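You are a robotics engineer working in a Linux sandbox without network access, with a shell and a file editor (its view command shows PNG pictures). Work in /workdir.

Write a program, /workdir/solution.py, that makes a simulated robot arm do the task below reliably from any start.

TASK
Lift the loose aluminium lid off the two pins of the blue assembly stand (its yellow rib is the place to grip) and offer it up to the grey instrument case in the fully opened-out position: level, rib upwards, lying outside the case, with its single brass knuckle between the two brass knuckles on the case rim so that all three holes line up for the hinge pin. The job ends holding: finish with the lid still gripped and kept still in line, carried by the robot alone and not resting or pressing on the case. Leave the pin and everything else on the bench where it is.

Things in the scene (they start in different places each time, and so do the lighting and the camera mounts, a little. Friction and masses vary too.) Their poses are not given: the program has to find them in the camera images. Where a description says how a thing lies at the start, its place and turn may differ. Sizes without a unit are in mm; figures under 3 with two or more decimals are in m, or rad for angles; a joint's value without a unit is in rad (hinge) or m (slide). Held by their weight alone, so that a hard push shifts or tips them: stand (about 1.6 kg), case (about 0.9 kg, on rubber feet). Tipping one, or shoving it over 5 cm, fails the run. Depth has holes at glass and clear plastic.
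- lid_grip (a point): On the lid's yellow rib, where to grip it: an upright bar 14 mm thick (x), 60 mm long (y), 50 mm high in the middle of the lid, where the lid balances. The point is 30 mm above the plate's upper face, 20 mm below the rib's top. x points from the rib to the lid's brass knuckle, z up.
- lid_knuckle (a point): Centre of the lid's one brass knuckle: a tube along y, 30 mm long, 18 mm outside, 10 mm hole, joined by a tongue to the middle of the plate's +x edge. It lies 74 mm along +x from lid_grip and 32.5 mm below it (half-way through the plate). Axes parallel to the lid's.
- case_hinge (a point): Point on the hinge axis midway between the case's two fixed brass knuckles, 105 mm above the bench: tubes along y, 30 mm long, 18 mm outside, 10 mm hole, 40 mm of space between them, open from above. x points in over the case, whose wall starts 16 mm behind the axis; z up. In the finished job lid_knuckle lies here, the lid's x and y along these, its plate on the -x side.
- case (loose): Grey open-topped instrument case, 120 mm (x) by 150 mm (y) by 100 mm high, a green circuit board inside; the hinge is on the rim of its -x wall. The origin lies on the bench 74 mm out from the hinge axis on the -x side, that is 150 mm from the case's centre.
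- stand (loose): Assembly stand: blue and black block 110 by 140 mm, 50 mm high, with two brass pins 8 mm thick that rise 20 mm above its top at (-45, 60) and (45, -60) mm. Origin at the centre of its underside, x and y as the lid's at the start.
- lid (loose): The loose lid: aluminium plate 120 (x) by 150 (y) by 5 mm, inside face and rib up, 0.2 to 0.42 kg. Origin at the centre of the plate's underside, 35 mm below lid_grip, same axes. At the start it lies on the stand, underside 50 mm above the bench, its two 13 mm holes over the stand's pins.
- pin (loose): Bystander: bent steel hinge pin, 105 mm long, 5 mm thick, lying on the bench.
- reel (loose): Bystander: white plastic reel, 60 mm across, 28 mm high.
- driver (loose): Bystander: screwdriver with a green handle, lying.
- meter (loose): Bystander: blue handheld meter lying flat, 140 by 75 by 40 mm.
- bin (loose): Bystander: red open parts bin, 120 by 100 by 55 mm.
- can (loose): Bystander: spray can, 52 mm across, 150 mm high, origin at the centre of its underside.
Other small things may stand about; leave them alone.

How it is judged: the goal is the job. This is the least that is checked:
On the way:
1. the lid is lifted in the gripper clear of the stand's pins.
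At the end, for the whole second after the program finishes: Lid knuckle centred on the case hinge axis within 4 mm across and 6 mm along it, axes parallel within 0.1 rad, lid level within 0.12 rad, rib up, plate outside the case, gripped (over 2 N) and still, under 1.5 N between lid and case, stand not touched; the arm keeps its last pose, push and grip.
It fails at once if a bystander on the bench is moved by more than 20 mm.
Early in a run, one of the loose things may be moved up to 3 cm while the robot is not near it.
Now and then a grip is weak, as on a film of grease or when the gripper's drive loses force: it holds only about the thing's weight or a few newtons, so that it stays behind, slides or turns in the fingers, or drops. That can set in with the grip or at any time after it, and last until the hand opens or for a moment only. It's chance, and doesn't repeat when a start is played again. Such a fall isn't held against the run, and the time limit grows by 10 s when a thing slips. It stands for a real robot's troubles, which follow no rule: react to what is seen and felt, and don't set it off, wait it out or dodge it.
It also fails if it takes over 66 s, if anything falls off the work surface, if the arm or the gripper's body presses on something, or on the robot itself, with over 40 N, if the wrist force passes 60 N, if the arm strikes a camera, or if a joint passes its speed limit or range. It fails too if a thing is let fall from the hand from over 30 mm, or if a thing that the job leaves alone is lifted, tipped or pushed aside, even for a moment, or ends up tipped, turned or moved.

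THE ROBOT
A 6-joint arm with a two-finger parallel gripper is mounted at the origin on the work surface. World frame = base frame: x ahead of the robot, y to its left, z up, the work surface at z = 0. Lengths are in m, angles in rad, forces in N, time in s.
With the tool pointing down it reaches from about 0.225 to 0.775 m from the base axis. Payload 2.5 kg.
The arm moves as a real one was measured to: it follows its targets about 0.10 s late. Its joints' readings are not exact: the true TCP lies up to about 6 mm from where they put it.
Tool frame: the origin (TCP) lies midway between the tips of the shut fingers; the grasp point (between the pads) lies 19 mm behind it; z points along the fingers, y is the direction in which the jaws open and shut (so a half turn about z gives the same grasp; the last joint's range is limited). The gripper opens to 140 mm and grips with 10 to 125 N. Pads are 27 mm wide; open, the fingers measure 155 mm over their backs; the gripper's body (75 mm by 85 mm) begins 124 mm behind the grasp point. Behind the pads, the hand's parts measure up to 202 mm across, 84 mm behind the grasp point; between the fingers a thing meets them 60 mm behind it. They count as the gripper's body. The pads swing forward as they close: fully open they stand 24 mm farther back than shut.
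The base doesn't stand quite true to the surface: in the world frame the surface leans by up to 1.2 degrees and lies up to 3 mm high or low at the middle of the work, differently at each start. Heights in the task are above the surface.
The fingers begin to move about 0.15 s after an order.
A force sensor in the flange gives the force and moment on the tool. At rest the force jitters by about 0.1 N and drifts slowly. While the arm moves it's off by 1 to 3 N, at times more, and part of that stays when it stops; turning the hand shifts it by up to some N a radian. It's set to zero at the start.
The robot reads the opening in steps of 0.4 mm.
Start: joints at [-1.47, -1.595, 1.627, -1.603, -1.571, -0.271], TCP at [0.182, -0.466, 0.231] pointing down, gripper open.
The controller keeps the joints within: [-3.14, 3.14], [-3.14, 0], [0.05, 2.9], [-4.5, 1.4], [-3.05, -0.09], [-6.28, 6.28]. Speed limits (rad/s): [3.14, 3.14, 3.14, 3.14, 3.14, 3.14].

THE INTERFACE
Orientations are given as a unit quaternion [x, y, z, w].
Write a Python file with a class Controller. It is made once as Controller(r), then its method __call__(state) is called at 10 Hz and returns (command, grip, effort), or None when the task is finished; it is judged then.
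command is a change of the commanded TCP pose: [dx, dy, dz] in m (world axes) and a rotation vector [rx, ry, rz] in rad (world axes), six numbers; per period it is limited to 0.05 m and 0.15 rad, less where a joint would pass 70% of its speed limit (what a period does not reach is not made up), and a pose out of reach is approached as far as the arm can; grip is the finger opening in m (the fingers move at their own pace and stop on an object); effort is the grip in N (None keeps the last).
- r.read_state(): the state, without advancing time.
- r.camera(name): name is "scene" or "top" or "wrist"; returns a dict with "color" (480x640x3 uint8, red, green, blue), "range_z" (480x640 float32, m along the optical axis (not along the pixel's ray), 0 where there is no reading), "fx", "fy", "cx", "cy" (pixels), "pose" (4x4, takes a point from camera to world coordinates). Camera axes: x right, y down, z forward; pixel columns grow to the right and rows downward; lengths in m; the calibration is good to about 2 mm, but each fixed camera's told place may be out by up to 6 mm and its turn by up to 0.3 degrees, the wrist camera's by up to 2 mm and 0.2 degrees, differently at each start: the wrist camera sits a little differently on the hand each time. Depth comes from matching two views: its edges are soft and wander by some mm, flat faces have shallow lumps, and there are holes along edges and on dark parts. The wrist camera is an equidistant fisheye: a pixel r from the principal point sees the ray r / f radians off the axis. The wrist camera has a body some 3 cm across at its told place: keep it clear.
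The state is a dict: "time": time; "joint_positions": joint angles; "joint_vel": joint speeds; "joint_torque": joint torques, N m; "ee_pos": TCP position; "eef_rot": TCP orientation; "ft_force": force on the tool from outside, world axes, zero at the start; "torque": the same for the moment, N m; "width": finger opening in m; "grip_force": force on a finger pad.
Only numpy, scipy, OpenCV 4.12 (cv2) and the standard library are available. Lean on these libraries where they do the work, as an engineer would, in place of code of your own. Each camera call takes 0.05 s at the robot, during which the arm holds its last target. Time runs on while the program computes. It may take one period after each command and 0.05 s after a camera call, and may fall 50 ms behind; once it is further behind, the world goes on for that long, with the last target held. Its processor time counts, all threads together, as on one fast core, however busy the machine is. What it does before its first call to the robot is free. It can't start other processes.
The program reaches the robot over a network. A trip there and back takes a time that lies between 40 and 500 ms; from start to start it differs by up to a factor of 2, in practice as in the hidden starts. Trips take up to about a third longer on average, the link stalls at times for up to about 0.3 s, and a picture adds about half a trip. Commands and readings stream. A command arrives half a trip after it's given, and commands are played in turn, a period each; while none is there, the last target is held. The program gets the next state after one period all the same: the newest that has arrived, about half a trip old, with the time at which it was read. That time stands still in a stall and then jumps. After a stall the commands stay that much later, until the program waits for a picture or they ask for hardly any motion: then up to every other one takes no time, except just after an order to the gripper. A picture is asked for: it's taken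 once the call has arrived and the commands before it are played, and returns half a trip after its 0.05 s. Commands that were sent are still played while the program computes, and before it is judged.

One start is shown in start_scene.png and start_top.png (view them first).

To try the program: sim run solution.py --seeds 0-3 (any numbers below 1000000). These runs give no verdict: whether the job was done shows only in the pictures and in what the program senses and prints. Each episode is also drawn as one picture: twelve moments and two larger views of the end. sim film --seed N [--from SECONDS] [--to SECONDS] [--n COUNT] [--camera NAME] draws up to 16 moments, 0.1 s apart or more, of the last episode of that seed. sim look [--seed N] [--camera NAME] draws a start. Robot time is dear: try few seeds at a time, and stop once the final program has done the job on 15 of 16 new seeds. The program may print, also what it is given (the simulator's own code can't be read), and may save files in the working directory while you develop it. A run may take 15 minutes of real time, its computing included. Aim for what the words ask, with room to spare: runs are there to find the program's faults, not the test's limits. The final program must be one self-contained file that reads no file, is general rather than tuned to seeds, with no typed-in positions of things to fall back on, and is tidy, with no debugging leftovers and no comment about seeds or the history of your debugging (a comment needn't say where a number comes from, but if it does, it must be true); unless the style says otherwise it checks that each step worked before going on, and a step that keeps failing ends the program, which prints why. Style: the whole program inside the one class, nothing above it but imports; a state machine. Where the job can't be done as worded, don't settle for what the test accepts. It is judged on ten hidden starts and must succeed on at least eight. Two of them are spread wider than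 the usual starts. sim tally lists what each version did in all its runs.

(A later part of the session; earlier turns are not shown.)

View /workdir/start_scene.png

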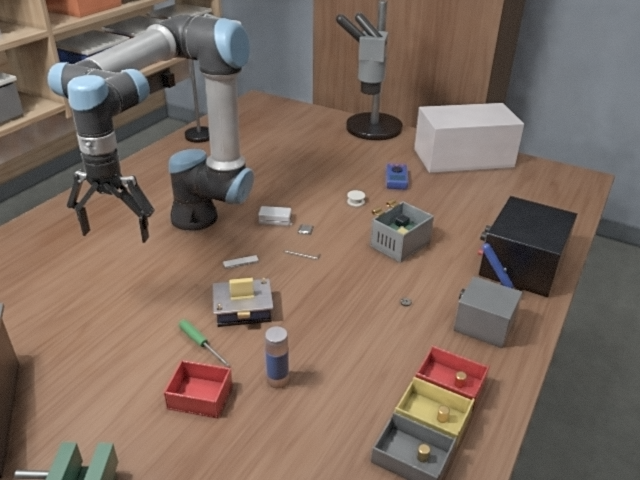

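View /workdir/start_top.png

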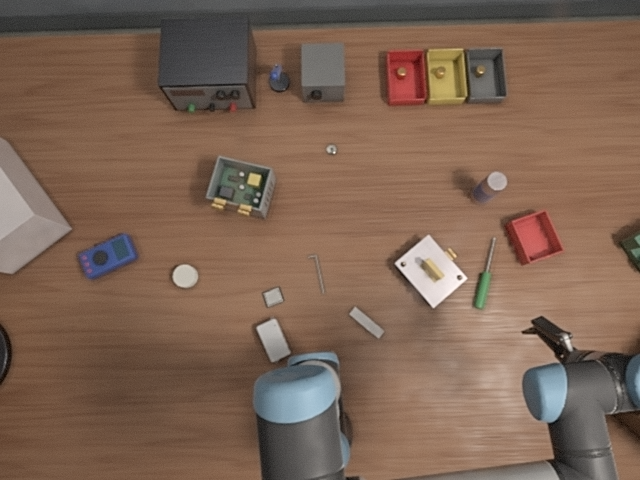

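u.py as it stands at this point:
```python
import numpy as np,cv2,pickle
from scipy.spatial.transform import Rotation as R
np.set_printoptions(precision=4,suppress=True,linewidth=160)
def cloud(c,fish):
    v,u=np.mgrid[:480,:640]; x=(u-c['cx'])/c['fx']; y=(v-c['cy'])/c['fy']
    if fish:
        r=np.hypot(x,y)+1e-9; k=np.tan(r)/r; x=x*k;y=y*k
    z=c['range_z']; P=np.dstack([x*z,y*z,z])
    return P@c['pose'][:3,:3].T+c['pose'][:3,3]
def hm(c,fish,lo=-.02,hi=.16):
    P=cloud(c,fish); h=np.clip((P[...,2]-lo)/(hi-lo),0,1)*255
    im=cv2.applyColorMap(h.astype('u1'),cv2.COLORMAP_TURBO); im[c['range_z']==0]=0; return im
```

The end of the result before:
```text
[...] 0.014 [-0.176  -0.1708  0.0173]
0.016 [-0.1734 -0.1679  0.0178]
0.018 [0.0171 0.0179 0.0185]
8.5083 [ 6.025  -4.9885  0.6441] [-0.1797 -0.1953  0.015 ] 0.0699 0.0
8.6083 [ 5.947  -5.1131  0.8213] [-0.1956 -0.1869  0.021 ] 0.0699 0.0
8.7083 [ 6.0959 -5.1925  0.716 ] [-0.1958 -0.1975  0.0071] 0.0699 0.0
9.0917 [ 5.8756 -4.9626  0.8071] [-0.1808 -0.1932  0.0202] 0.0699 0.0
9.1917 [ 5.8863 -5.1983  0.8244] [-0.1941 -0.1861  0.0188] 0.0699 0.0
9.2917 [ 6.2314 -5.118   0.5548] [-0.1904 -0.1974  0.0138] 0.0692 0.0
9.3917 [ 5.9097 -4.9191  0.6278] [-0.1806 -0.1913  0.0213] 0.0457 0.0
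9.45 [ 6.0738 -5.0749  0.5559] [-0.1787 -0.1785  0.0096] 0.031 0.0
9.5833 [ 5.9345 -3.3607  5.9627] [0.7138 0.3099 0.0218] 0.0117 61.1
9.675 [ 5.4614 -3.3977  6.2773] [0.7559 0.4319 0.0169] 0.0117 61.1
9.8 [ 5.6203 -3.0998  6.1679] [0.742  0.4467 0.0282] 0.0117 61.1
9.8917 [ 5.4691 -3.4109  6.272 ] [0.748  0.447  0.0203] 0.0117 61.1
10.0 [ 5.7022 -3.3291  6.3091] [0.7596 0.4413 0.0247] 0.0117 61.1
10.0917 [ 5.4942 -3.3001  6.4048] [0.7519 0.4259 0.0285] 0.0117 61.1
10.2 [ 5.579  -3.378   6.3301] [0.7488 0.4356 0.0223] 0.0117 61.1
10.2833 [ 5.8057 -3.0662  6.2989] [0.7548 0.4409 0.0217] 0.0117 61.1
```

```bash
cd /workdir; cat > solution.py <<'E'
from collections import Counter

import cv2
import numpy as np
from scipy.optimize import least_squares
from scipy.spatial.transform import Rotation


class Controller:
    """Lifts the lid off its stand and holds it in line with the hinge of the case.

    A state machine: every state is a generator method that yields one arm command per
    period and returns the name of the next state.

        survey > find_lid > grip > lift > carry > line_up > insert > verify > done
        lid lost:     let_go > find_lid
        lid slipping: set_down > let_go > find_lid

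    The top camera gives rough poses. The wrist camera then sees the held lid and the case
    in one picture, so errors of the arm and of the camera mount cancel in the alignment.

    Poses are 4x4 matrices, lengths are in m. The lid's frame is at the centre of the
    plate's upper face, the case's frame is the point case_hinge.
    """

    # Parts
    PLATE_HALF = np.array([0.060, 0.075])
    PLATE_THICKNESS = 0.005
    RIB_HALF = np.array([0.007, 0.030])
    KNUCKLE = np.array([0.074, 0.0, -0.0025])
    KNUCKLE_RADIUS = 0.009
    KNUCKLE_HALF_LENGTH = 0.015
    CASE_KNUCKLE_Y = 0.035
    CASE_CENTRE = np.array([0.076, 0.0])
    CASE_HALF = np.array([0.060, 0.075])
    CASE_HEIGHT = 0.100
    HINGE_HEIGHT = 0.105

    # The TCP in the lid's frame: pads on lid_grip, the wrist camera on the knuckle's side.
    GRASP = np.array([[0, -1, 0, 0], [-1, 0, 0, 0], [0, 0, -1, 0.011], [0, 0, 0, 1.0]])
    OPEN_TO_LOOK = 0.085
    OPEN_TO_GRIP = 0.036
    FIRM_EFFORT = 70.0
    LIGHT_EFFORT = 15.0
    RIB_WIDTHS = (0.006, 0.020)

    # Motion
    PERIOD = 0.1
    TRAVEL_HEIGHT = 0.20    # of the empty hand's TCP above the bench
    CARRY_HEIGHT = 0.140    # of the lid above the bench
    STAND_OFF = 0.028       # of the lid's knuckle from the hinge axis before it slides in

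    # Search
    CELL = 0.004
    WINDOW = 40             # cells from the middle of a search window to its border
    REACH = 0.90

    # How often a state may be entered before the program gives up.
    MAX_VISITS = dict(survey=4, find_lid=10, grip=6, lift=5, carry=5, line_up=8, insert=6,
                      verify=10, withdraw=4, set_down=3, let_go=6)

    def __init__(self, r):
        self.robot = r
        self.rng = np.random.default_rng(0)
        self.rays = {}
        self.lid_templates, self.case_templates = self._make_templates()
        self.now = None             # newest robot state
        self.target = None          # commanded TCP pose
        self.home = None            # a TCP pose that leaves the top camera's view free
        self.bench = None           # frame in the work surface
        self.clutter = None         # x, y and height of points on things on the bench
        self.lid = None
        self.hinge = None
        self.in_hand = None         # the lid in the TCP's frame, as last seen
        self.first_hold = None      # the same just after gripping
        self.free_wrench = None     # force and moment with the lid hanging free
        self.holding = False
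        self.opening, self.effort = self.OPEN_TO_LOOK, self.FIRM_EFFORT
        self.visits = Counter()
        self.trouble = ""
        self._enter("survey")

    # ------------------------------------------------------------------ state machine

    def __call__(self, state):
        self.now = state
        if self.target is None:
            self.target = self.home = self._tcp()
        if self.holding and state["width"] < self.RIB_WIDTHS[0]:
            self._enter(self._retry("let_go", "the lid has left the fingers"))
        while self.state not in ("done", "failed"):
            try:
                return next(self.steps), self.opening, self.effort
            except StopIteration as finished:
                self._enter(finished.value)
        return None

    def _enter(self, state):
        self.state = state
        if state == "done":
            return
        self.visits[state] += 1
        if self.visits[state] > self.MAX_VISITS[state]:
            print(f"Giving up, '{state}' was tried {self.MAX_VISITS[state]} times: {self.trouble}")
            self.state = "failed"
        else:
            self.steps = getattr(self, "_state_" + state)()

    def _retry(self, state, trouble):
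        self.trouble = trouble
        print(f"{self.now['time']:.1f} s, {self.state}: {trouble}; next: {state}")
        return state

    def _state_survey(self):
        """Finds the bench, the lid, the case and all obstacles with a fixed camera."""
        if self.visits["survey"] > 1:
            yield from self._travel(self.home)
        view = self._look("scene" if self.visits["survey"] == 3 else "top")
        self.bench = self._fit_bench(view, np.zeros(3), self.REACH)
        height = self._height(view["points"])
        standing = ((height > 0.015) | view["grey"]) & (height < self.TRAVEL_HEIGHT - 0.02)
        self.clutter = np.c_[view["points"][standing, :2], height[standing]]
        self.lid, self.hinge = self._search_lid(view), self._search_case(view)
        if self.lid is None or self.hinge is None:
            return self._retry("survey", f"no {'lid' if self.lid is None else 'case'} in view")
        return "find_lid"

    def _state_find_lid(self):
        """Measures the lid with the wrist camera from above."""
        over = self._level_pose(self.lid, self.TRAVEL_HEIGHT - self.GRASP[2, 3])
        yield from self._travel(over @ self.GRASP)
        view = self._look("wrist")
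        lid = self._fit_lid(view, self._search_lid(view))
        if lid is None:
            return self._retry("survey", "no lid with its rib up below the hand")
        self.lid = lid
        shift, turn = self._gap(over, self._level_pose(lid, self._height(over[:3, 3])))
        if shift > 0.06 or turn > 0.6:
            return self._retry("find_lid", "the lid is not where it was expected")
        return "grip"

    def _state_grip(self):
        """Checks the lid's pose from just above the rib, then closes the fingers on it."""
        yield from self._move(self.lid @ self._pose(z=0.060) @ self.GRASP, 0.20)
        lid = self._fit_lid(self._look("wrist"), self.lid)
        if lid is None or self._gap(lid, self.lid)[0] > 0.006:
            return self._retry("find_lid", "the lid has moved")
        self.lid = lid
        self.opening = self.OPEN_TO_GRIP
        if not (yield from self._move(lid @ self.GRASP, 0.06, max_force=10.0)):
            return self._retry("let_go", "the hand met something on its way to the rib")
        self.opening, self.effort = 0.0, self.FIRM_EFFORT
        if not (yield from self._wait_for(self._grip_is_firm, 2.0)):
            return self._retry("let_go", "no firm grip on the rib")
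        yield from self._wait(0.2)
        self.in_hand = np.linalg.inv(self.GRASP)
        if not self._see_held_lid(self._look("wrist")):
            return self._retry("let_go", "the lid is not seen in the fingers")
        self.first_hold = self.in_hand
        self.holding = True
        return "lift"

    def _state_lift(self):
        """Draws the lid straight off the pins and checks that it came along."""
        rise = max(self.CARRY_HEIGHT - self._height(self.lid[:3, 3]), 0.04)
        yield from self._move(self._raised(self.target, rise), 0.07)
        return self._check_hold(self._look("wrist")) or "carry"

    def _state_carry(self):
        """Takes the lid to the front of the hinge, above all that stands near the way."""
        goal = self._lid_goal(self.STAND_OFF)
        height = max(self.CARRY_HEIGHT, self._tallest_between(self.lid, goal) + 0.03)
        if height > self._height(self.lid[:3, 3]) + 0.01:
            yield from self._move_lid(self._level_pose(self.lid, height), 0.10)
        yield from self._move_lid(self._level_pose(goal, height), 0.20)
        return "line_up"

    def _state_line_up(self):
        """Brings the lid level with the hinge, just outside it, until a picture agrees."""
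        for _ in range(4):
            view = self._look("wrist")
            remedy = self._check_hold(view)
            if remedy:
                return remedy
            hinge = self._fit_case(view, self._search_case(view))
            if hinge is None:
                return self._retry("withdraw", "the case is not recognised")
            self.hinge = hinge
            goal = self._lid_goal(self.STAND_OFF)
            shift, turn = self._gap(self.lid, goal)
            if shift < 0.002 and turn < 0.02:
                return "insert"
            above = self._raised(goal, self._local(goal, self.lid[:3, 3])[2])
            shift, turn = self._gap(self.lid, above)
            if shift > 0.012 or turn > 0.15:
                yield from self._move_lid(above, 0.10)
            yield from self._move_lid(goal, 0.06)
        return self._retry("line_up", "the lid does not come to rest in front of the hinge")

    def _state_insert(self):
        """Slides the lid's knuckle level into the gap between the case's knuckles."""
        self.free_wrench = yield from self._mean_wrench()
        if not (yield from self._move_lid(self._lid_goal(0.0), 0.03, max_force=4.0)):
            return self._retry("withdraw", "the lid met the case")
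        return "verify"

    def _state_verify(self):
        """Checks by sight and by feel that the lid hangs free with the holes in line."""
        load = (yield from self._mean_wrench()) - self.free_wrench
        view = self._look("wrist")
        remedy = self._check_hold(view)
        if remedy:
            return remedy
        hinge = self._fit_case(view, self.hinge)
        if hinge is None:
            return self._retry("withdraw", "the case is not recognised")
        self.hinge = hinge
        shift, turn = self._gap(self.lid @ self._pose(*self.KNUCKLE), hinge)
        if shift > 0.005:
            return self._retry("withdraw", "the knuckle is far from the hinge axis")
        if shift > 0.0012 or turn > 0.02:
            yield from self._move_lid(self._lid_goal(0.0), 0.02)
            return self._retry("verify", f"the knuckle was {shift * 1e3:.1f} mm, {turn:.3f} rad off")
        if np.linalg.norm(load[:3]) > 3.0 or np.linalg.norm(load[3:]) > 0.25:
            return self._retry("withdraw", "the lid presses on something")
        print(f"Holding the lid in line: seen {shift * 1e3:.1f} mm and {turn:.3f} rad off")
        return "done"

    def _state_withdraw(self):
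        """Backs away from the hinge for another try."""
        goal = self._lid_goal(self.STAND_OFF + 0.01)
        yield from self._move_lid(self._level_pose(goal, self._height(self.lid[:3, 3])), 0.06)
        return "line_up"

    def _state_set_down(self):
        """Lays a slipping lid on a free part of the bench so that it can be gripped anew."""
        place = self._free_place()
        height = max(self._height(self.lid[:3, 3]), self.HINGE_HEIGHT)
        yield from self._move_lid(self._level_pose(place, height), 0.15, settle=False)
        yield from self._move_lid(self._level_pose(place, 0.04), 0.12)
        if self._see_held_lid(self._look("wrist")):
            self.effort = self.LIGHT_EFFORT
            yield from self._move_lid(self._level_pose(place, 0.014), 0.04, max_force=8.0)
        return "let_go"

    def _state_let_go(self):
        """Opens the hand and draws it back from the rib."""
        self.holding = False
        self.opening = self.OPEN_TO_GRIP
        yield from self._wait_for(lambda: self.now["width"] > self.OPEN_TO_GRIP - 0.004, 1.5)
        yield from self._move(self.target @ self._pose(z=-0.05), 0.12, settle=False)
        return "find_lid"

    # ------------------------------------------------------------------ grip and force

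    def _grip_is_firm(self):
        return (self.RIB_WIDTHS[0] < self.now["width"] < self.RIB_WIDTHS[1]
                and self.now["grip_force"] > 0.5 * self.FIRM_EFFORT)

    def _see_held_lid(self, view):
        """Updates the lid's pose in the world and in the hand; False if it is not there."""
        tcp = self._tcp()
        lid = self._fit_lid(view, tcp @ self.in_hand)
        if lid is None:
            lid = self._fit_lid(view, self._search_lid(view))
        if lid is None:
            return False
        self.lid, self.in_hand = lid, np.linalg.inv(tcp) @ lid
        return np.linalg.norm(self.in_hand[:3, 3]) < 0.055

    def _check_hold(self, view):
        """None if the lid sits in the hand as it was gripped, else the state that mends it."""
        if not self._see_held_lid(view):
            return self._retry("let_go", "the lid is not seen in the fingers")
        shift, turn = self._gap(self.in_hand, self.first_hold)
        if shift > 0.005 or turn > 0.08:
            return self._retry("set_down", f"the lid slid {shift * 1e3:.0f} mm, {turn:.2f} rad")
        if not self._grip_is_firm():
            return self._retry("set_down", "the grip has lost its force")
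        return None

    def _mean_wrench(self):
        samples = []
        for _ in range(3):
            yield np.zeros(6)
            samples.append(np.r_[self.now["ft_force"], self.now["torque"]])
        return np.mean(samples, axis=0)

    # ------------------------------------------------------------------ motion

    def _wait(self, seconds):
        yield from self._wait_for(lambda: False, seconds)

    def _wait_for(self, condition, seconds):
        for _ in range(round(seconds / self.PERIOD)):
            if condition():
                return True
            yield np.zeros(6)
        return condition()

    def _arrived(self):
        shift, turn = self._gap(self._tcp(), self.target)
        return shift < 0.001 and turn < 0.004 and np.abs(self.now["joint_vel"]).max() < 0.02

    def _move(self, goal, speed, max_force=np.inf, settle=True):
        """Smooth straight move at a mean speed; False if the force changed by max_force."""
        start, force = self.target, self.now["ft_force"]
        shift, turn = np.split(self._delta(start, goal), 2)
        if abs(turn[2]) > 2.0 and abs(self.now["joint_positions"][5] - turn[2]) > np.pi:
            turn *= 1 - 2 * np.pi / np.linalg.norm(turn)    # keeps the last joint in range
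        seconds = max(np.linalg.norm(shift) / speed, np.linalg.norm(turn) / 0.8) + 0.3
        phases = np.linspace(0, np.pi, round(seconds / self.PERIOD) + 1)

        def pressed():
            return np.linalg.norm(self.now["ft_force"] - force) > max_force

        for share in (1 - np.cos(phases[1:])) / 2:
            if pressed():
                break
            rotation = Rotation.from_rotvec(share * turn).as_matrix() @ start[:3, :3]
            yield self._command(self._matrix(rotation, start[:3, 3] + share * shift))
        if settle and not (yield from self._wait_for(lambda: self._arrived() or pressed(), 1.6)):
            self.target = self._tcp()    # the controller drops what it cannot reach
        if pressed():
            yield self._command(self._tcp())    # takes back the commands still on their way
            return False
        return True

    def _command(self, pose):
        command, self.target = self._delta(self.target, pose), pose
        if self.holding:
            self.lid = self._tcp() @ self.in_hand
        return command

    def _move_lid(self, goal, speed, **options):
        return (yield from self._move(goal @ np.linalg.inv(self.in_hand), speed, **options))

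    def _travel(self, goal):
        """Moves the empty hand across the bench, rising first if it is low."""
        rise = self.TRAVEL_HEIGHT - self._height(self.target[:3, 3])
        if rise > 0.02:
            yield from self._move(self._raised(self.target, rise), 0.20, settle=False)
        self.opening = self.OPEN_TO_LOOK
        yield from self._move(goal, 0.30)

    def _lid_goal(self, stand_off):
        return self.hinge @ self._pose(x=-stand_off) @ self._pose(*-self.KNUCKLE)

    def _tallest_between(self, start, goal):
        """Height of the tallest thing the lid could pass over, even if it has been moved."""
        way = goal[:2, 3] - start[:2, 3]
        offsets = self.clutter[:, :2] - start[:2, 3]
        along = np.clip(offsets @ way / (way @ way + 1e-9), 0, 1)
        near = np.linalg.norm(offsets - np.outer(along, way), axis=1) < 0.135
        return self.clutter[near, 2].max(initial=0.0)

    def _free_place(self):
        """The nearest lid pose with nothing under the plate and nothing tall beside it."""
        here = self._level_pose(self.lid, 0.0)
        things = self._local(here, self.clutter)[:, :2]
        near = np.abs(things).max(axis=1) < 0.33
        things, margin = things[near], np.where(self.clutter[near, 2] > 0.035, 0.05, 0.02)

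        def cost(offset):
            covered = (np.abs(things - offset) - self.PLATE_HALF).max(axis=1) < margin
            radius = np.linalg.norm((here @ self._pose(*offset))[:2, 3])
            return np.hypot(*offset) + 0.002 * covered.sum() + 100 * (not 0.3 < radius < 0.7)

        steps = np.linspace(-0.2, 0.2, 17)
        return here @ self._pose(*min(((x, y) for x in steps for y in steps), key=cost))

    # ------------------------------------------------------------------ pictures

    def _look(self, camera):
        """Takes a picture; returns its depth readings as world points with colour classes."""
        shot = self.robot.camera(camera)
        if camera not in self.rays:
            row, column = np.indices(shot["range_z"].shape)
            x, y = (column - shot["cx"]) / shot["fx"], (row - shot["cy"]) / shot["fy"]
            angle = np.hypot(x, y) + 1e-9
            stretch = np.tan(angle) / angle if camera == "wrist" else 1.0
            self.rays[camera] = np.dstack([x * stretch, y * stretch, np.ones_like(x)])
        valid = shot["range_z"] > 0
        eye = shot["pose"][:3, 3]
        points = (self.rays[camera] * shot["range_z"][..., None])[valid]
        hue, saturation, value = cv2.cvtColor(shot["color"], cv2.COLOR_RGB2HSV)[valid].T
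        return dict(points=points @ shot["pose"][:3, :3].T + eye, eye=eye,
                    noise=0.002 if camera == "wrist" else 0.007,
                    yellow=(hue >= 16) & (hue < 38) & (saturation > 65) & (value > 50),
                    green=(hue >= 40) & (hue < 95) & (saturation > 35),
                    grey=(saturation < 60) & (value > 50))

    @staticmethod
    def _crop(view, centre, radius):
        """The part of a view in a square around a place on the bench."""
        x, y = view["points"][:, 0], view["points"][:, 1]
        near = np.flatnonzero((np.abs(x - centre[0]) < radius) & (np.abs(y - centre[1]) < radius))
        return {**view, **{key: view[key][near] for key in ("points", "yellow", "green", "grey")}}

    def _fit_plane(self, points, frame, tolerances):
        """Moves and tilts a frame the least that lays it in the plane of the points near it."""
        for tolerance in tolerances:
            local = self._local(frame, points)
            local = local[np.abs(local[:, 2]) < tolerance]
            if len(local) < 30:
                break
            a, b, c = np.linalg.lstsq(np.c_[local[:, :2], np.ones(len(local))], local[:, 2],
                                      rcond=None)[0]
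            frame = frame @ self._tilted([-a, -b, 1.0], [0.0, 0.0, c])
        return frame

    def _fit_bench(self, view, centre, radius):
        points = self._crop(view, centre, radius)["points"][::17]
        return self._fit_plane(points, np.eye(4), (0.03, 0.012, 0.007, view["noise"]))

    def _blobs(self, view, colour, lowest, highest):
        """Centres of the largest patches of a colour within reach, in a range of heights."""
        points = view["points"][view[colour]]
        height = self._height(points)
        points = points[(height > lowest) & (height < highest)
                        & (np.linalg.norm(points[:, :2], axis=1) < self.REACH)]
        size = 0.008
        cells = tuple(((points[:, :2] + self.REACH) / size).astype(int).T)
        grid = np.zeros((int(2 * self.REACH / size) + 1,) * 2, np.uint8)
        grid[cells] = 1
        labels = cv2.connectedComponents(grid)[1][cells]
        return [points[labels == label].mean(axis=0)
                for label, count in Counter(labels.tolist()).most_common(8) if count >= 15]

    # ------------------------------------------------------------------ rough poses

    def _make_templates(self):
        """Plan views of the lid and of the case about their centres, for each heading.

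        The channels match those of _search_lid and _search_case. A perfect match scores 1.
        """
        def share(mask):
            return mask / mask.sum()

        lids, cases = {}, {}
        grid = np.moveaxis(np.mgrid[-28:29, -28:29], 0, -1) * self.CELL
        for yaw in np.radians(np.arange(0, 360, 6)):
            xy = grid @ self._pose(yaw=yaw)[:2, :2]
            edge, plate = self._lid_outline(xy), self._box(xy, self.PLATE_HALF)
            knuckle = (edge < 0) & (plate > 0)
            outline = share(plate < 0) - share((edge > 0) & (edge < 0.016))
            heading = share(knuckle) - share(knuckle[::-1, ::-1])
            rib = share(self._box(xy, self.RIB_HALF) < 0)
            lids[yaw] = np.float32([0.35 * outline, 0.1 * heading, 0.2 * rib]).transpose(1, 2, 0).copy()

            edge = self._box(xy, self.CASE_HALF)
            beside = np.abs(xy + self.CASE_CENTRE) - [0.0, self.CASE_KNUCKLE_Y]
            knuckles = self._box(beside, [self.KNUCKLE_RADIUS, self.KNUCKLE_HALF_LENGTH]) < 0
            outline = share(edge < 0) - share((edge > 0.004) & (edge < 0.02) & ~knuckles)
            rim = share(np.abs(edge + 0.002) < 0.004) - share(edge < -0.014)
            cases[yaw] = np.float32([0.4 * outline, 0.35 * rim,
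                                     0.25 * share(knuckles)]).transpose(1, 2, 0).copy()
        return lids, cases

    def _match(self, frame, points, channels, templates):
        """Score and pose of the template that best fits point labels, in a frame's plane."""
        size = 2 * self.WINDOW + 1
        cells = np.rint(self._local(frame, points)[:, :2] / self.CELL).astype(int)
        inside = np.abs(cells).max(axis=1) <= self.WINDOW
        index = (cells[inside] + self.WINDOW) @ [size, 1]
        count = np.maximum(np.bincount(index, minlength=size * size), 1)
        plan = np.dstack([(np.bincount(index, labels[inside], size * size) / count).reshape(size, size)
                          for labels in channels]).astype(np.float32)
        matches = []
        for yaw, template in templates.items():
            scores = cv2.matchTemplate(plan, template, cv2.TM_CCORR)
            _, score, _, (column, row) = cv2.minMaxLoc(scores)
            matches.append((score, row - len(scores) // 2, column - len(scores) // 2, yaw))
        score, row, column, yaw = max(matches)
        return score, frame @ self._pose(row * self.CELL, column * self.CELL, yaw=yaw)

    def _plate_below(self, view, rib):
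        """Frame in the grey plane, of any likely tilt, that a yellow patch stands on; or None."""
        points = self._crop(view, rib, 0.055)
        points = points["points"][points["grey"]]
        if len(points) < 150:
            return None
        points = points[::len(points) // 600 + 1]
        a, b, c = self.rng.choice(points, (3, 80))
        normals = np.cross(b - a, c - a)
        normals *= np.sign(normals[:, 2:]) / (np.linalg.norm(normals, axis=1, keepdims=True) + 1e-12)
        rise = ((rib - a) * normals).sum(axis=1)
        support = (np.abs((points - rib) @ normals.T + rise) < view["noise"]).mean(axis=0)
        support *= (normals[:, 2] > 0.6) & (rise > 0.015) & (rise < 0.06)
        best = support.argmax()
        if support[best] < 0.4:
            return None
        frame = self._tilted(normals[best], rib - rise[best] * normals[best])
        return self._fit_plane(points, frame, [view["noise"]] * 2)

    def _search_lid(self, view):
        """Rough pose of the lid anywhere in a view, or None."""
        best, lid = 0.45, None
        for rib in self._blobs(view, "yellow", 0.02, 0.26):
            near = self._crop(view, rib, 0.16)
            frame = self._plate_below(near, rib)
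            if frame is None:
                continue
            rise = self._local(frame, near["points"])[:, 2]
            level = np.abs(rise) < 2 * view["noise"]
            plate = np.where(level & near["grey"], 1.0, -1.0 * (level | (rise < 0)))
            knuckle = (np.abs(rise) < 0.015) * (0.5 + 0.5 * near["yellow"])
            channels = (plate, knuckle, near["yellow"] & (rise > 0.02))
            score, pose = self._match(frame, near["points"], channels, self.lid_templates)
            if score > best:
                best, lid = score, pose
        return lid

    def _search_case(self, view):
        """Rough pose of the hinge anywhere in a view, or None."""
        best, hinge, tried = 0.5, None, []
        for board in self._blobs(view, "green", 0.025, 0.075):
            near = self._crop(view, board, 0.11)["points"]
            height = self._height(near)
            rim = near[(height > 0.07) & (height < self.CASE_HEIGHT)]
            if len(rim) < 50:
                continue
            centre = np.percentile(rim, [5, 95], axis=0).mean(axis=0)
            if any(np.linalg.norm(centre - other) < 0.025 for other in tried):
                continue
            tried.append(centre)
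            near = self._crop(view, centre, 0.16)
            height = self._height(near["points"]) * ~self._on_held_lid(near["points"])
            low = height < 0.125
            channels = (low & (height > 0.022), low & (height > 0.072),
                        low * (height > 0.085) * (0.5 + 0.5 * near["yellow"]))
            frame = self._level_pose(self._pose(*centre), self.HINGE_HEIGHT)
            score, pose = self._match(frame, near["points"], channels, self.case_templates)
            if score > best:
                best, hinge = score, pose @ self._pose(*-self.CASE_CENTRE)
        return hinge

    # ------------------------------------------------------------------ exact poses

    def _fit_lid(self, view, lid):
        """Refines a lid pose by the plate's plane and outline in a wrist view; None if poor."""
        if lid is None:
            return None
        points = self._crop(view, lid[:3, 3], 0.25)["points"]
        xy = self._local(lid, points[::3])[:, :2]
        face = (self._box(xy, self.PLATE_HALF) < -0.008) & (self._box(xy, self.RIB_HALF) > 0.012)
        lid = self._fit_plane(points[::3][face], lid, (0.008, 0.003, 0.0015))

        # Where a ray crosses the plate's plane it either ends on the lid or passes it.
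        local, eye = self._local(lid, points), self._local(lid, view["eye"])
        local = local[local[:, 2] < 0.009]
        crossing = eye[:2] + (local[:, :2] - eye[:2]) * eye[2] / (eye[2] - local[:, 2:])
        near = np.abs(self._lid_outline(crossing)) < 0.010
        crossing, passes = crossing[near], np.where(local[near, 2] < -0.0025, 1.0, -1.0)
        if len(crossing) < 1000:
            return None

        def misfit(change):
            x, y, yaw, blur = change
            moved = (crossing - [x, y]) @ self._pose(yaw=yaw)[:2, :2]
            return np.tanh((self._lid_outline(moved) + blur) / 0.0015) - passes

        fit = least_squares(misfit, np.zeros(4), x_scale=[0.002, 0.002, 0.03, 0.001],
                            ftol=1e-4, max_nfev=25)
        x, y, yaw, blur = fit.x
        if np.mean(np.abs(fit.fun) > 1) > 0.2 or abs(blur) > 0.004:
            return None
        return lid @ self._pose(x, y, yaw=yaw)

    def _fit_case(self, view, hinge):
        """Refines a hinge pose by the case's walls and knuckles in a wrist view; None if poor."""
        if hinge is None:
            return None
        self.bench = self._fit_bench(view, hinge[:3, 3], 0.25)
        hinge = self._level_pose(hinge, self.HINGE_HEIGHT)
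        points = self._crop(view, hinge[:3, 3], 0.18)["points"]
        height = self._height(points)
        points = points[(height > 0.076) & (height < 0.120) & ~self._on_held_lid(points)]

        def to_wall(local):
            return self._box(local[:, :2] - self.CASE_CENTRE, self.CASE_HALF)

        def to_knuckle(local):
            radial = np.hypot(local[:, 0], local[:, 2])
            axial = np.abs(local[:, 1]) - self.CASE_KNUCKLE_Y
            return self._box(np.c_[radial, axial], [self.KNUCKLE_RADIUS, self.KNUCKLE_HALF_LENGTH])

        def misfit(change, walls, inner, knuckles):
            pose, thickness = self._pose(*change[:4]), change[4]
            return np.r_[to_wall(self._local(pose, walls)) + thickness * inner,
                         to_knuckle(self._local(pose, knuckles))]

        for gate in (0.012, 0.006):
            local = self._local(hinge, points)
            walls = local[(local[:, 2] < -0.012) & (np.abs(to_wall(local) + 0.002) < gate)]
            knuckles = local[(local[:, 2] > 0.004) & (to_knuckle(local) < gate / 2)]
            walls, inner = self._facing_walls(walls, self._local(hinge, view["eye"]))
            if len(walls) < 300 or len(knuckles) < 200:
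                return None
            fit = least_squares(misfit, [0, 0, 0, 0, 0.003], args=(walls, inner, knuckles),
                                x_scale=[0.002, 0.002, 0.002, 0.03, 0.002], loss="soft_l1",
                                f_scale=0.001, ftol=1e-4, max_nfev=25)
            hinge = hinge @ self._pose(*fit.x[:4])
        return hinge if np.median(np.abs(fit.fun)) < 0.0015 else None

    def _facing_walls(self, points, eye):
        """Wall points and, for each, whether the camera sees the inner face there."""
        xy = points[:, :2] - self.CASE_CENTRE
        outward = np.sign(xy) * np.eye(2)[(np.abs(xy) - self.CASE_HALF).argmax(axis=1)]
        return points, ((points[:, :2] - eye[:2]) * outward).sum(axis=1) > 0

    def _on_held_lid(self, points):
        if not self.holding:
            return np.zeros(len(points), bool)
        return self._lid_outline(self._local(self.lid, points)[:, :2]) < 0.003

    # ------------------------------------------------------------------ geometry

    @staticmethod
    def _box(xy, half):
        """Signed distance from the edge of a rectangle about the origin, negative inside."""
        return np.maximum(np.abs(xy[..., 0]) - half[0], np.abs(xy[..., 1]) - half[1])

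    def _lid_outline(self, xy):
        """Signed distance from the outline of the plate with its tongue and knuckle."""
        half = (self.KNUCKLE[0] + self.KNUCKLE_RADIUS) / 2
        return np.minimum(self._box(xy, self.PLATE_HALF),
                          self._box(xy - [half, 0.0], [half, self.KNUCKLE_HALF_LENGTH]))

    @staticmethod
    def _matrix(rotation, position):
        pose = np.eye(4)
        pose[:3, :3], pose[:3, 3] = rotation, position
        return pose

    @staticmethod
    def _pose(x=0.0, y=0.0, z=0.0, yaw=0.0):
        c, s = np.cos(yaw), np.sin(yaw)
        return np.array([[c, -s, 0, x], [s, c, 0, y], [0, 0, 1, z], [0, 0, 0, 1]])

    def _tilted(self, normal, position):
        return self._matrix(Rotation.align_vectors([normal], [[0, 0, 1]])[0].as_matrix(), position)

    @staticmethod
    def _local(frame, points):
        return (points - frame[:3, 3]) @ frame[:3, :3]

    @staticmethod
    def _delta(start, goal):
        turn = Rotation.from_matrix(goal[:3, :3] @ start[:3, :3].T)
        return np.r_[goal[:3, 3] - start[:3, 3], turn.as_rotvec()]

    def _gap(self, a, b):
        """Distance and angle between two poses."""
        return np.linalg.norm(self._delta(a, b).reshape(2, 3), axis=1)

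    def _tcp(self):
        return self._matrix(Rotation.from_quat(self.now["eef_rot"]).as_matrix(), self.now["ee_pos"])

    def _height(self, points):
        return (points - self.bench[:3, 3]) @ self.bench[:3, 2]

    def _raised(self, pose, rise):
        return self._pose(*rise * self.bench[:3, 2]) @ pose

    def _level_pose(self, pose, height):
        """A pose of the same place and heading, parallel to the bench at a height above it."""
        local = np.linalg.inv(self.bench) @ pose
        return self.bench @ self._pose(*local[:2, 3], height, np.arctan2(local[1, 0], local[0, 0]))
E
cat > off.py <<'E'
from u import *
import sys,time,glob,solution
from solution import Controller as C
ls=solution.least_squares
def spy(*a,**k):
    f=ls(*a,**k);print('      fit',f.x*1e3,len(f.fun),'med %.4f bad %.3f'%(np.median(abs(f.fun)),np.mean(abs(f.fun)>1)),f.nfev);return f
solution.least_squares=spy
m0=C._match
def m1(s,*a):
    r=m0(s,*a);print('      match %.2f'%r[0],show(r[1]));return r
C._match=m1
def show(T): return None if T is None else np.r_[T[:3,3],R.from_matrix(T[:3,:3]).as_euler('xyz')]
class Rb:
    def camera(s,n): return s.p
def proj(p,X):
    q=(X-p['pose'][:3,3])@p['pose'][:3,:3];r=np.hypot(q[:,0],q[:,1]);k=np.arctan2(r,q[:,2])/r
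    return np.c_[q[:,0]*k*p['fx']+p['cx'],q[:,1]*k*p['fy']+p['cy']]
def rect(x0,x1,y0,y1,z):
    c=np.array([[x0,y0,z],[x1,y0,z],[x1,y1,z],[x0,y1,z],[x0,y0,z]])/1e3
    return np.vstack([np.linspace(c[i],c[i+1],25) for i in range(4)])
def ring(x,y,z):
    a=np.linspace(0,np.pi,12);return np.c_[x+9*np.cos(a),y+0*a,z+9*np.sin(a)]/1e3
LM=np.vstack([rect(-60,60,-75,75,0),rect(-7,7,-30,30,50),ring(74,15,-2.5),ring(74,-15,-2.5)])
CM=np.vstack([rect(16,136,-75,75,-5)]+[ring(0,y,0) for y in(-50,-20,20,50)])
def overlay(p,lid,h,f=3):
    im=cv2.resize(p['color'][...,::-1],None,fx=f,fy=f,interpolation=2)
    for T,M,c in((lid,LM,(0,0,255)),(h,CM,(255,0,0))):
        if T is not None:
            for u in proj(p,M@T[:3,:3].T+T[:3,3]):cv2.circle(im,tuple(int(v) for v in np.rint((u+.5)*f-.5)),1,c,-1)
    return im
if __name__=='__main__':
    r=Rb();c=C(r)
    for f in glob.glob('d/p0*'):
      for n in('top','scene'):
        r.p=pickle.load(open(f,'rb'))[n];t=time.process_time();v=c._look(n);c.bench=c._fit_bench(v,np.zeros(3),.9)
        print(n,show(c._search_lid(v)),show(c._search_case(v)),time.process_time()-t)
    log,pics=pickle.load(open(glob.glob('d/p1*')[0],'rb'));ims=[]
    for i,p in enumerate([p for p in pics if p['name']=='wrist']):
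        r.p=p;c.now=p['st'];t=time.process_time();v=c._look('wrist');c.lid=c._fit_lid(v,c._search_lid(v));c.holding=i>2
        t1=time.process_time()
        h=c._fit_case(v,c._search_case(v)) if i>4 else None
        print(i,show(c.lid),show(c.GRASP@np.linalg.inv(c._tcp())@c.lid),show(h),h is not None and c._height(h[:3,3]),'%.2f %.2f'%(t1-t,time.process_time()-t1))
        if i in(5,7,8):ims.append(overlay(p,c.lid,h,4)[520:1480,120:1800])
    cv2.imwrite('m.png',np.vstack(ims[1:]))
E
OMP_NUM_THREADS=1 python3 off.py
```

View /workdir/m.png

```text
      match 0.75 [ 0.568   0.1512  0.06   -0.0092 -0.0099 -0.6281]
      match 0.39 [ 0.6306 -0.0937  0.0501 -0.0735 -0.0122  1.8854]
      match 0.25 [ 0.5866 -0.0678  0.049   0.0595 -0.1214  2.825 ]
      match 0.22 [ 0.5868 -0.0762  0.0514  0.419  -0.0182  0.4427]
      match 0.38 [0.6093 0.1274 0.0483 0.3247 0.5448 0.0668]
      match 0.57 [ 0.6146 -0.0702  0.1067  0.0125 -0.      0.1047]
top [ 0.568   0.1512  0.06   -0.0092 -0.0099 -0.6281] [ 0.539  -0.0781  0.1067  0.0125 -0.      0.1047] 0.541251683
      match 0.30 [ 0.5556  0.16    0.0665  0.033   0.0848 -0.5207]
      match 0.25 [0.6    0.1622 0.054  0.1353 0.5737 0.0404]
scene None None 0.2009001159999999
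      match 0.76 [ 0.5193 -0.2692  0.0468  0.0356  0.0126  0.6287]
      match 0.30 [ 0.6829  0.2388  0.0408  0.0346  0.0147 -2.5128]
      match 0.23 [ 0.6478  0.2671  0.0368 -0.1289  0.0161 -0.4172]
      match 0.18 [ 0.6512  0.2647  0.0432 -0.0675 -0.4502  2.3336]
      match 0.42 [ 0.5274 -0.2579  0.0508  0.2069  0.16    1.7013]
      match 0.53 [ 0.6774  0.2583  0.0958  0.0021  0.0188 -0.1047]
top [ 0.5193 -0.2692  0.0468  0.0356  0.0126  0.6287] [ 0.6018  0.2662  0.0972  0.0021  0.0188 -0.1047] 0.48588496800000014
      match 0.48 [ 0.519  -0.2732  0.0567  0.0511 -0.0214  0.6272]
      match 0.26 [ 0.5646 -0.2403  0.0395  0.3384  0.7537  0.7794]
      match 0.27 [ 0.681   0.2469  0.1037  0.0004  0.0168 -0.1047]
scene [ 0.519  -0.2732  0.0567  0.0511 -0.0214  0.6272] None 0.25106511499999984
      match 0.66 [ 0.5565  0.152   0.0547  0.0089  0.0135 -0.5235]
      fit [  1.3615  -2.0368 -51.5526   1.9827] 9390 med 0.0022 bad 0.029 7
0 [ 0.5566  0.1496  0.0547  0.0076  0.0145 -0.5751] [-0.007  -0.0029 -0.1443  0.0076  0.0145  0.0358] None False 0.18 0.00
      match 0.64 [ 0.5576  0.1485  0.0549  0.0063  0.0165 -0.6283]
      fit [-0.7652 -0.1215 45.9828  1.5465] 11900 med 0.0017 bad 0.028 6
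1 [ 0.5569  0.1489  0.0548  0.0066  0.0151 -0.5823] [-0.0063 -0.0033 -0.0787  0.0066  0.0151  0.0286] None False 0.15 0.00
      match 0.58 [ 0.5543  0.1477  0.055   0.007   0.0166 -0.5235]
      match 0.47 [ 0.5642  0.152   0.055   0.0055  0.015  -0.6281]
      match 0.35 [ 0.5527  0.1238  0.055   0.0211 -0.0085  0.8376]
      fit [  1.5349   2.1445 -56.6269   1.1049] 18005 med 0.0017 bad 0.027 7
2 [ 0.5567  0.1488  0.0551  0.0066  0.014  -0.5801] [-0.0065 -0.0035 -0.0065  0.0066  0.014   0.0307] None False 0.33 0.00
      match 0.57 [ 0.562   0.1438  0.0551  0.0086  0.015  -0.6282]
      match 0.44 [ 0.5695  0.1498  0.0553  0.0049  0.0214 -0.6285]
      match 0.39 [ 0.5586  0.1213  0.0548 -0.0188  0.0098 -2.3036]
      fit [-0.7772  1.4351 19.8017  1.1001] 17113 med 0.0020 bad 0.027 6
3 [ 0.5622  0.1454  0.055   0.0074  0.0139 -0.6084] [ 0.0001 -0.0036 -0.0069  0.0062  0.0141  0.0022] None False 0.33 0.00
      match 0.54 [ 0.5622  0.1466  0.1462  0.0047  0.0068 -0.6283]
      fit [ 0.9102 -1.4131 17.7448  1.2981] 16193 med 0.0018 bad 0.036 6
4 [ 0.5621  0.1449  0.1462  0.005   0.0061 -0.6105] [ 0.0005 -0.0035 -0.007   0.0056  0.0053  0.0003] None False 0.14 0.00
      match 0.53 [ 0.4271 -0.1039  0.1434  0.0058  0.0049  0.1047]
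      fit [-1.3705 -0.167  72.8832  1.2508] 16416 med 0.0016 bad 0.035 6
      match 0.68 [ 0.614  -0.075   0.1041  0.0056  0.0159  0.2095]
      fit [ -7.1138   2.2505   0.2156 -24.3353   4.3143] 4354 med 0.0006 bad 0.000 9
      fit [-0.309  -0.2207 -0.0142  0.5379  4.1864] 4299 med 0.0006 bad 0.000 6
5 [ 0.4257 -0.1042  0.1434  0.007   0.0064  0.1776] [ 0.0005 -0.0035 -0.007   0.0064  0.0058  0.0031] [ 0.532  -0.0903  0.1022  0.0194  0.0011  0.1854] 0.10520136025098607 0.14 0.12
      match 0.55 [ 0.4664 -0.097   0.1335  0.0091  0.0059  0.2095]
      fit [ -0.9944   0.3185 -32.9303   1.1205] 16558 med 0.0020 bad 0.035 6
      match 0.72 [ 0.6148 -0.0759  0.1019  0.0192  0.0027  0.1048]
      fit [-7.2007 -5.8766  0.2273 74.5803  4.455 ] 3439 med 0.0007 bad 0.000 8
      fit [-0.2237 -0.0548  0.0833  1.6211  4.5138] 3573 med 0.0005 bad 0.000 7
6 [ 0.4653 -0.0969  0.1334  0.0075  0.0063  0.1765] [ 0.0008 -0.0032 -0.0069  0.0068  0.0056  0.002 ] [ 0.5324 -0.0905  0.1023  0.0194  0.0017  0.181 ] 0.10531058818771918 0.14 0.12
      match 0.53 [ 0.4363 -0.1018  0.1035  0.0058  0.0067  0.2095]
      fit [ -0.7066  -0.373  -33.2621   1.1884] 16409 med 0.0020 bad 0.040 6
      match 0.68 [ 0.6107 -0.0753  0.1019  0.0194  0.0011  0.2095]
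      fit [ -3.9239   1.1519   0.2239 -20.1789   4.3993] 6046 med 0.0006 bad 0.000 7
      fit [-0.2053 -0.203  -0.011   0.7278  4.2993] 5753 med 0.0006 bad 0.000 6
7 [ 0.4357 -0.1023  0.1034  0.0066  0.0069  0.1762] [ 0.0006 -0.0034 -0.0069  0.006   0.0062  0.0017] [ 0.5322 -0.091   0.1023  0.0196  0.0013  0.19  ] 0.1052129189389424 0.15 0.12
      match 0.52 [ 0.4627 -0.0986  0.1032  0.0067  0.0081  0.2094]
      fit [  4.4499   2.9736 -32.2297  -1.0062] 16609 med 0.0024 bad 0.105 22
      match 0.70 [ 0.6149 -0.0761  0.102   0.0194  0.0029  0.1048]
      fit [-7.0115 -5.4551  0.2835 71.7734  4.5594] 4388 med 0.0006 bad 0.000 7
      fit [-0.3079 -0.2747  0.087   3.8644  4.6047] 4592 med 0.0005 bad 0.000 6
8 [ 0.4664 -0.0948  0.1032  0.0058  0.0094  0.1772] [ 0.0028 -0.0012 -0.007   0.0052  0.0072  0.0027] [ 0.5327 -0.0905  0.1025  0.0191  0.0013  0.1804] 0.10537046787084407 0.18 0.13
```

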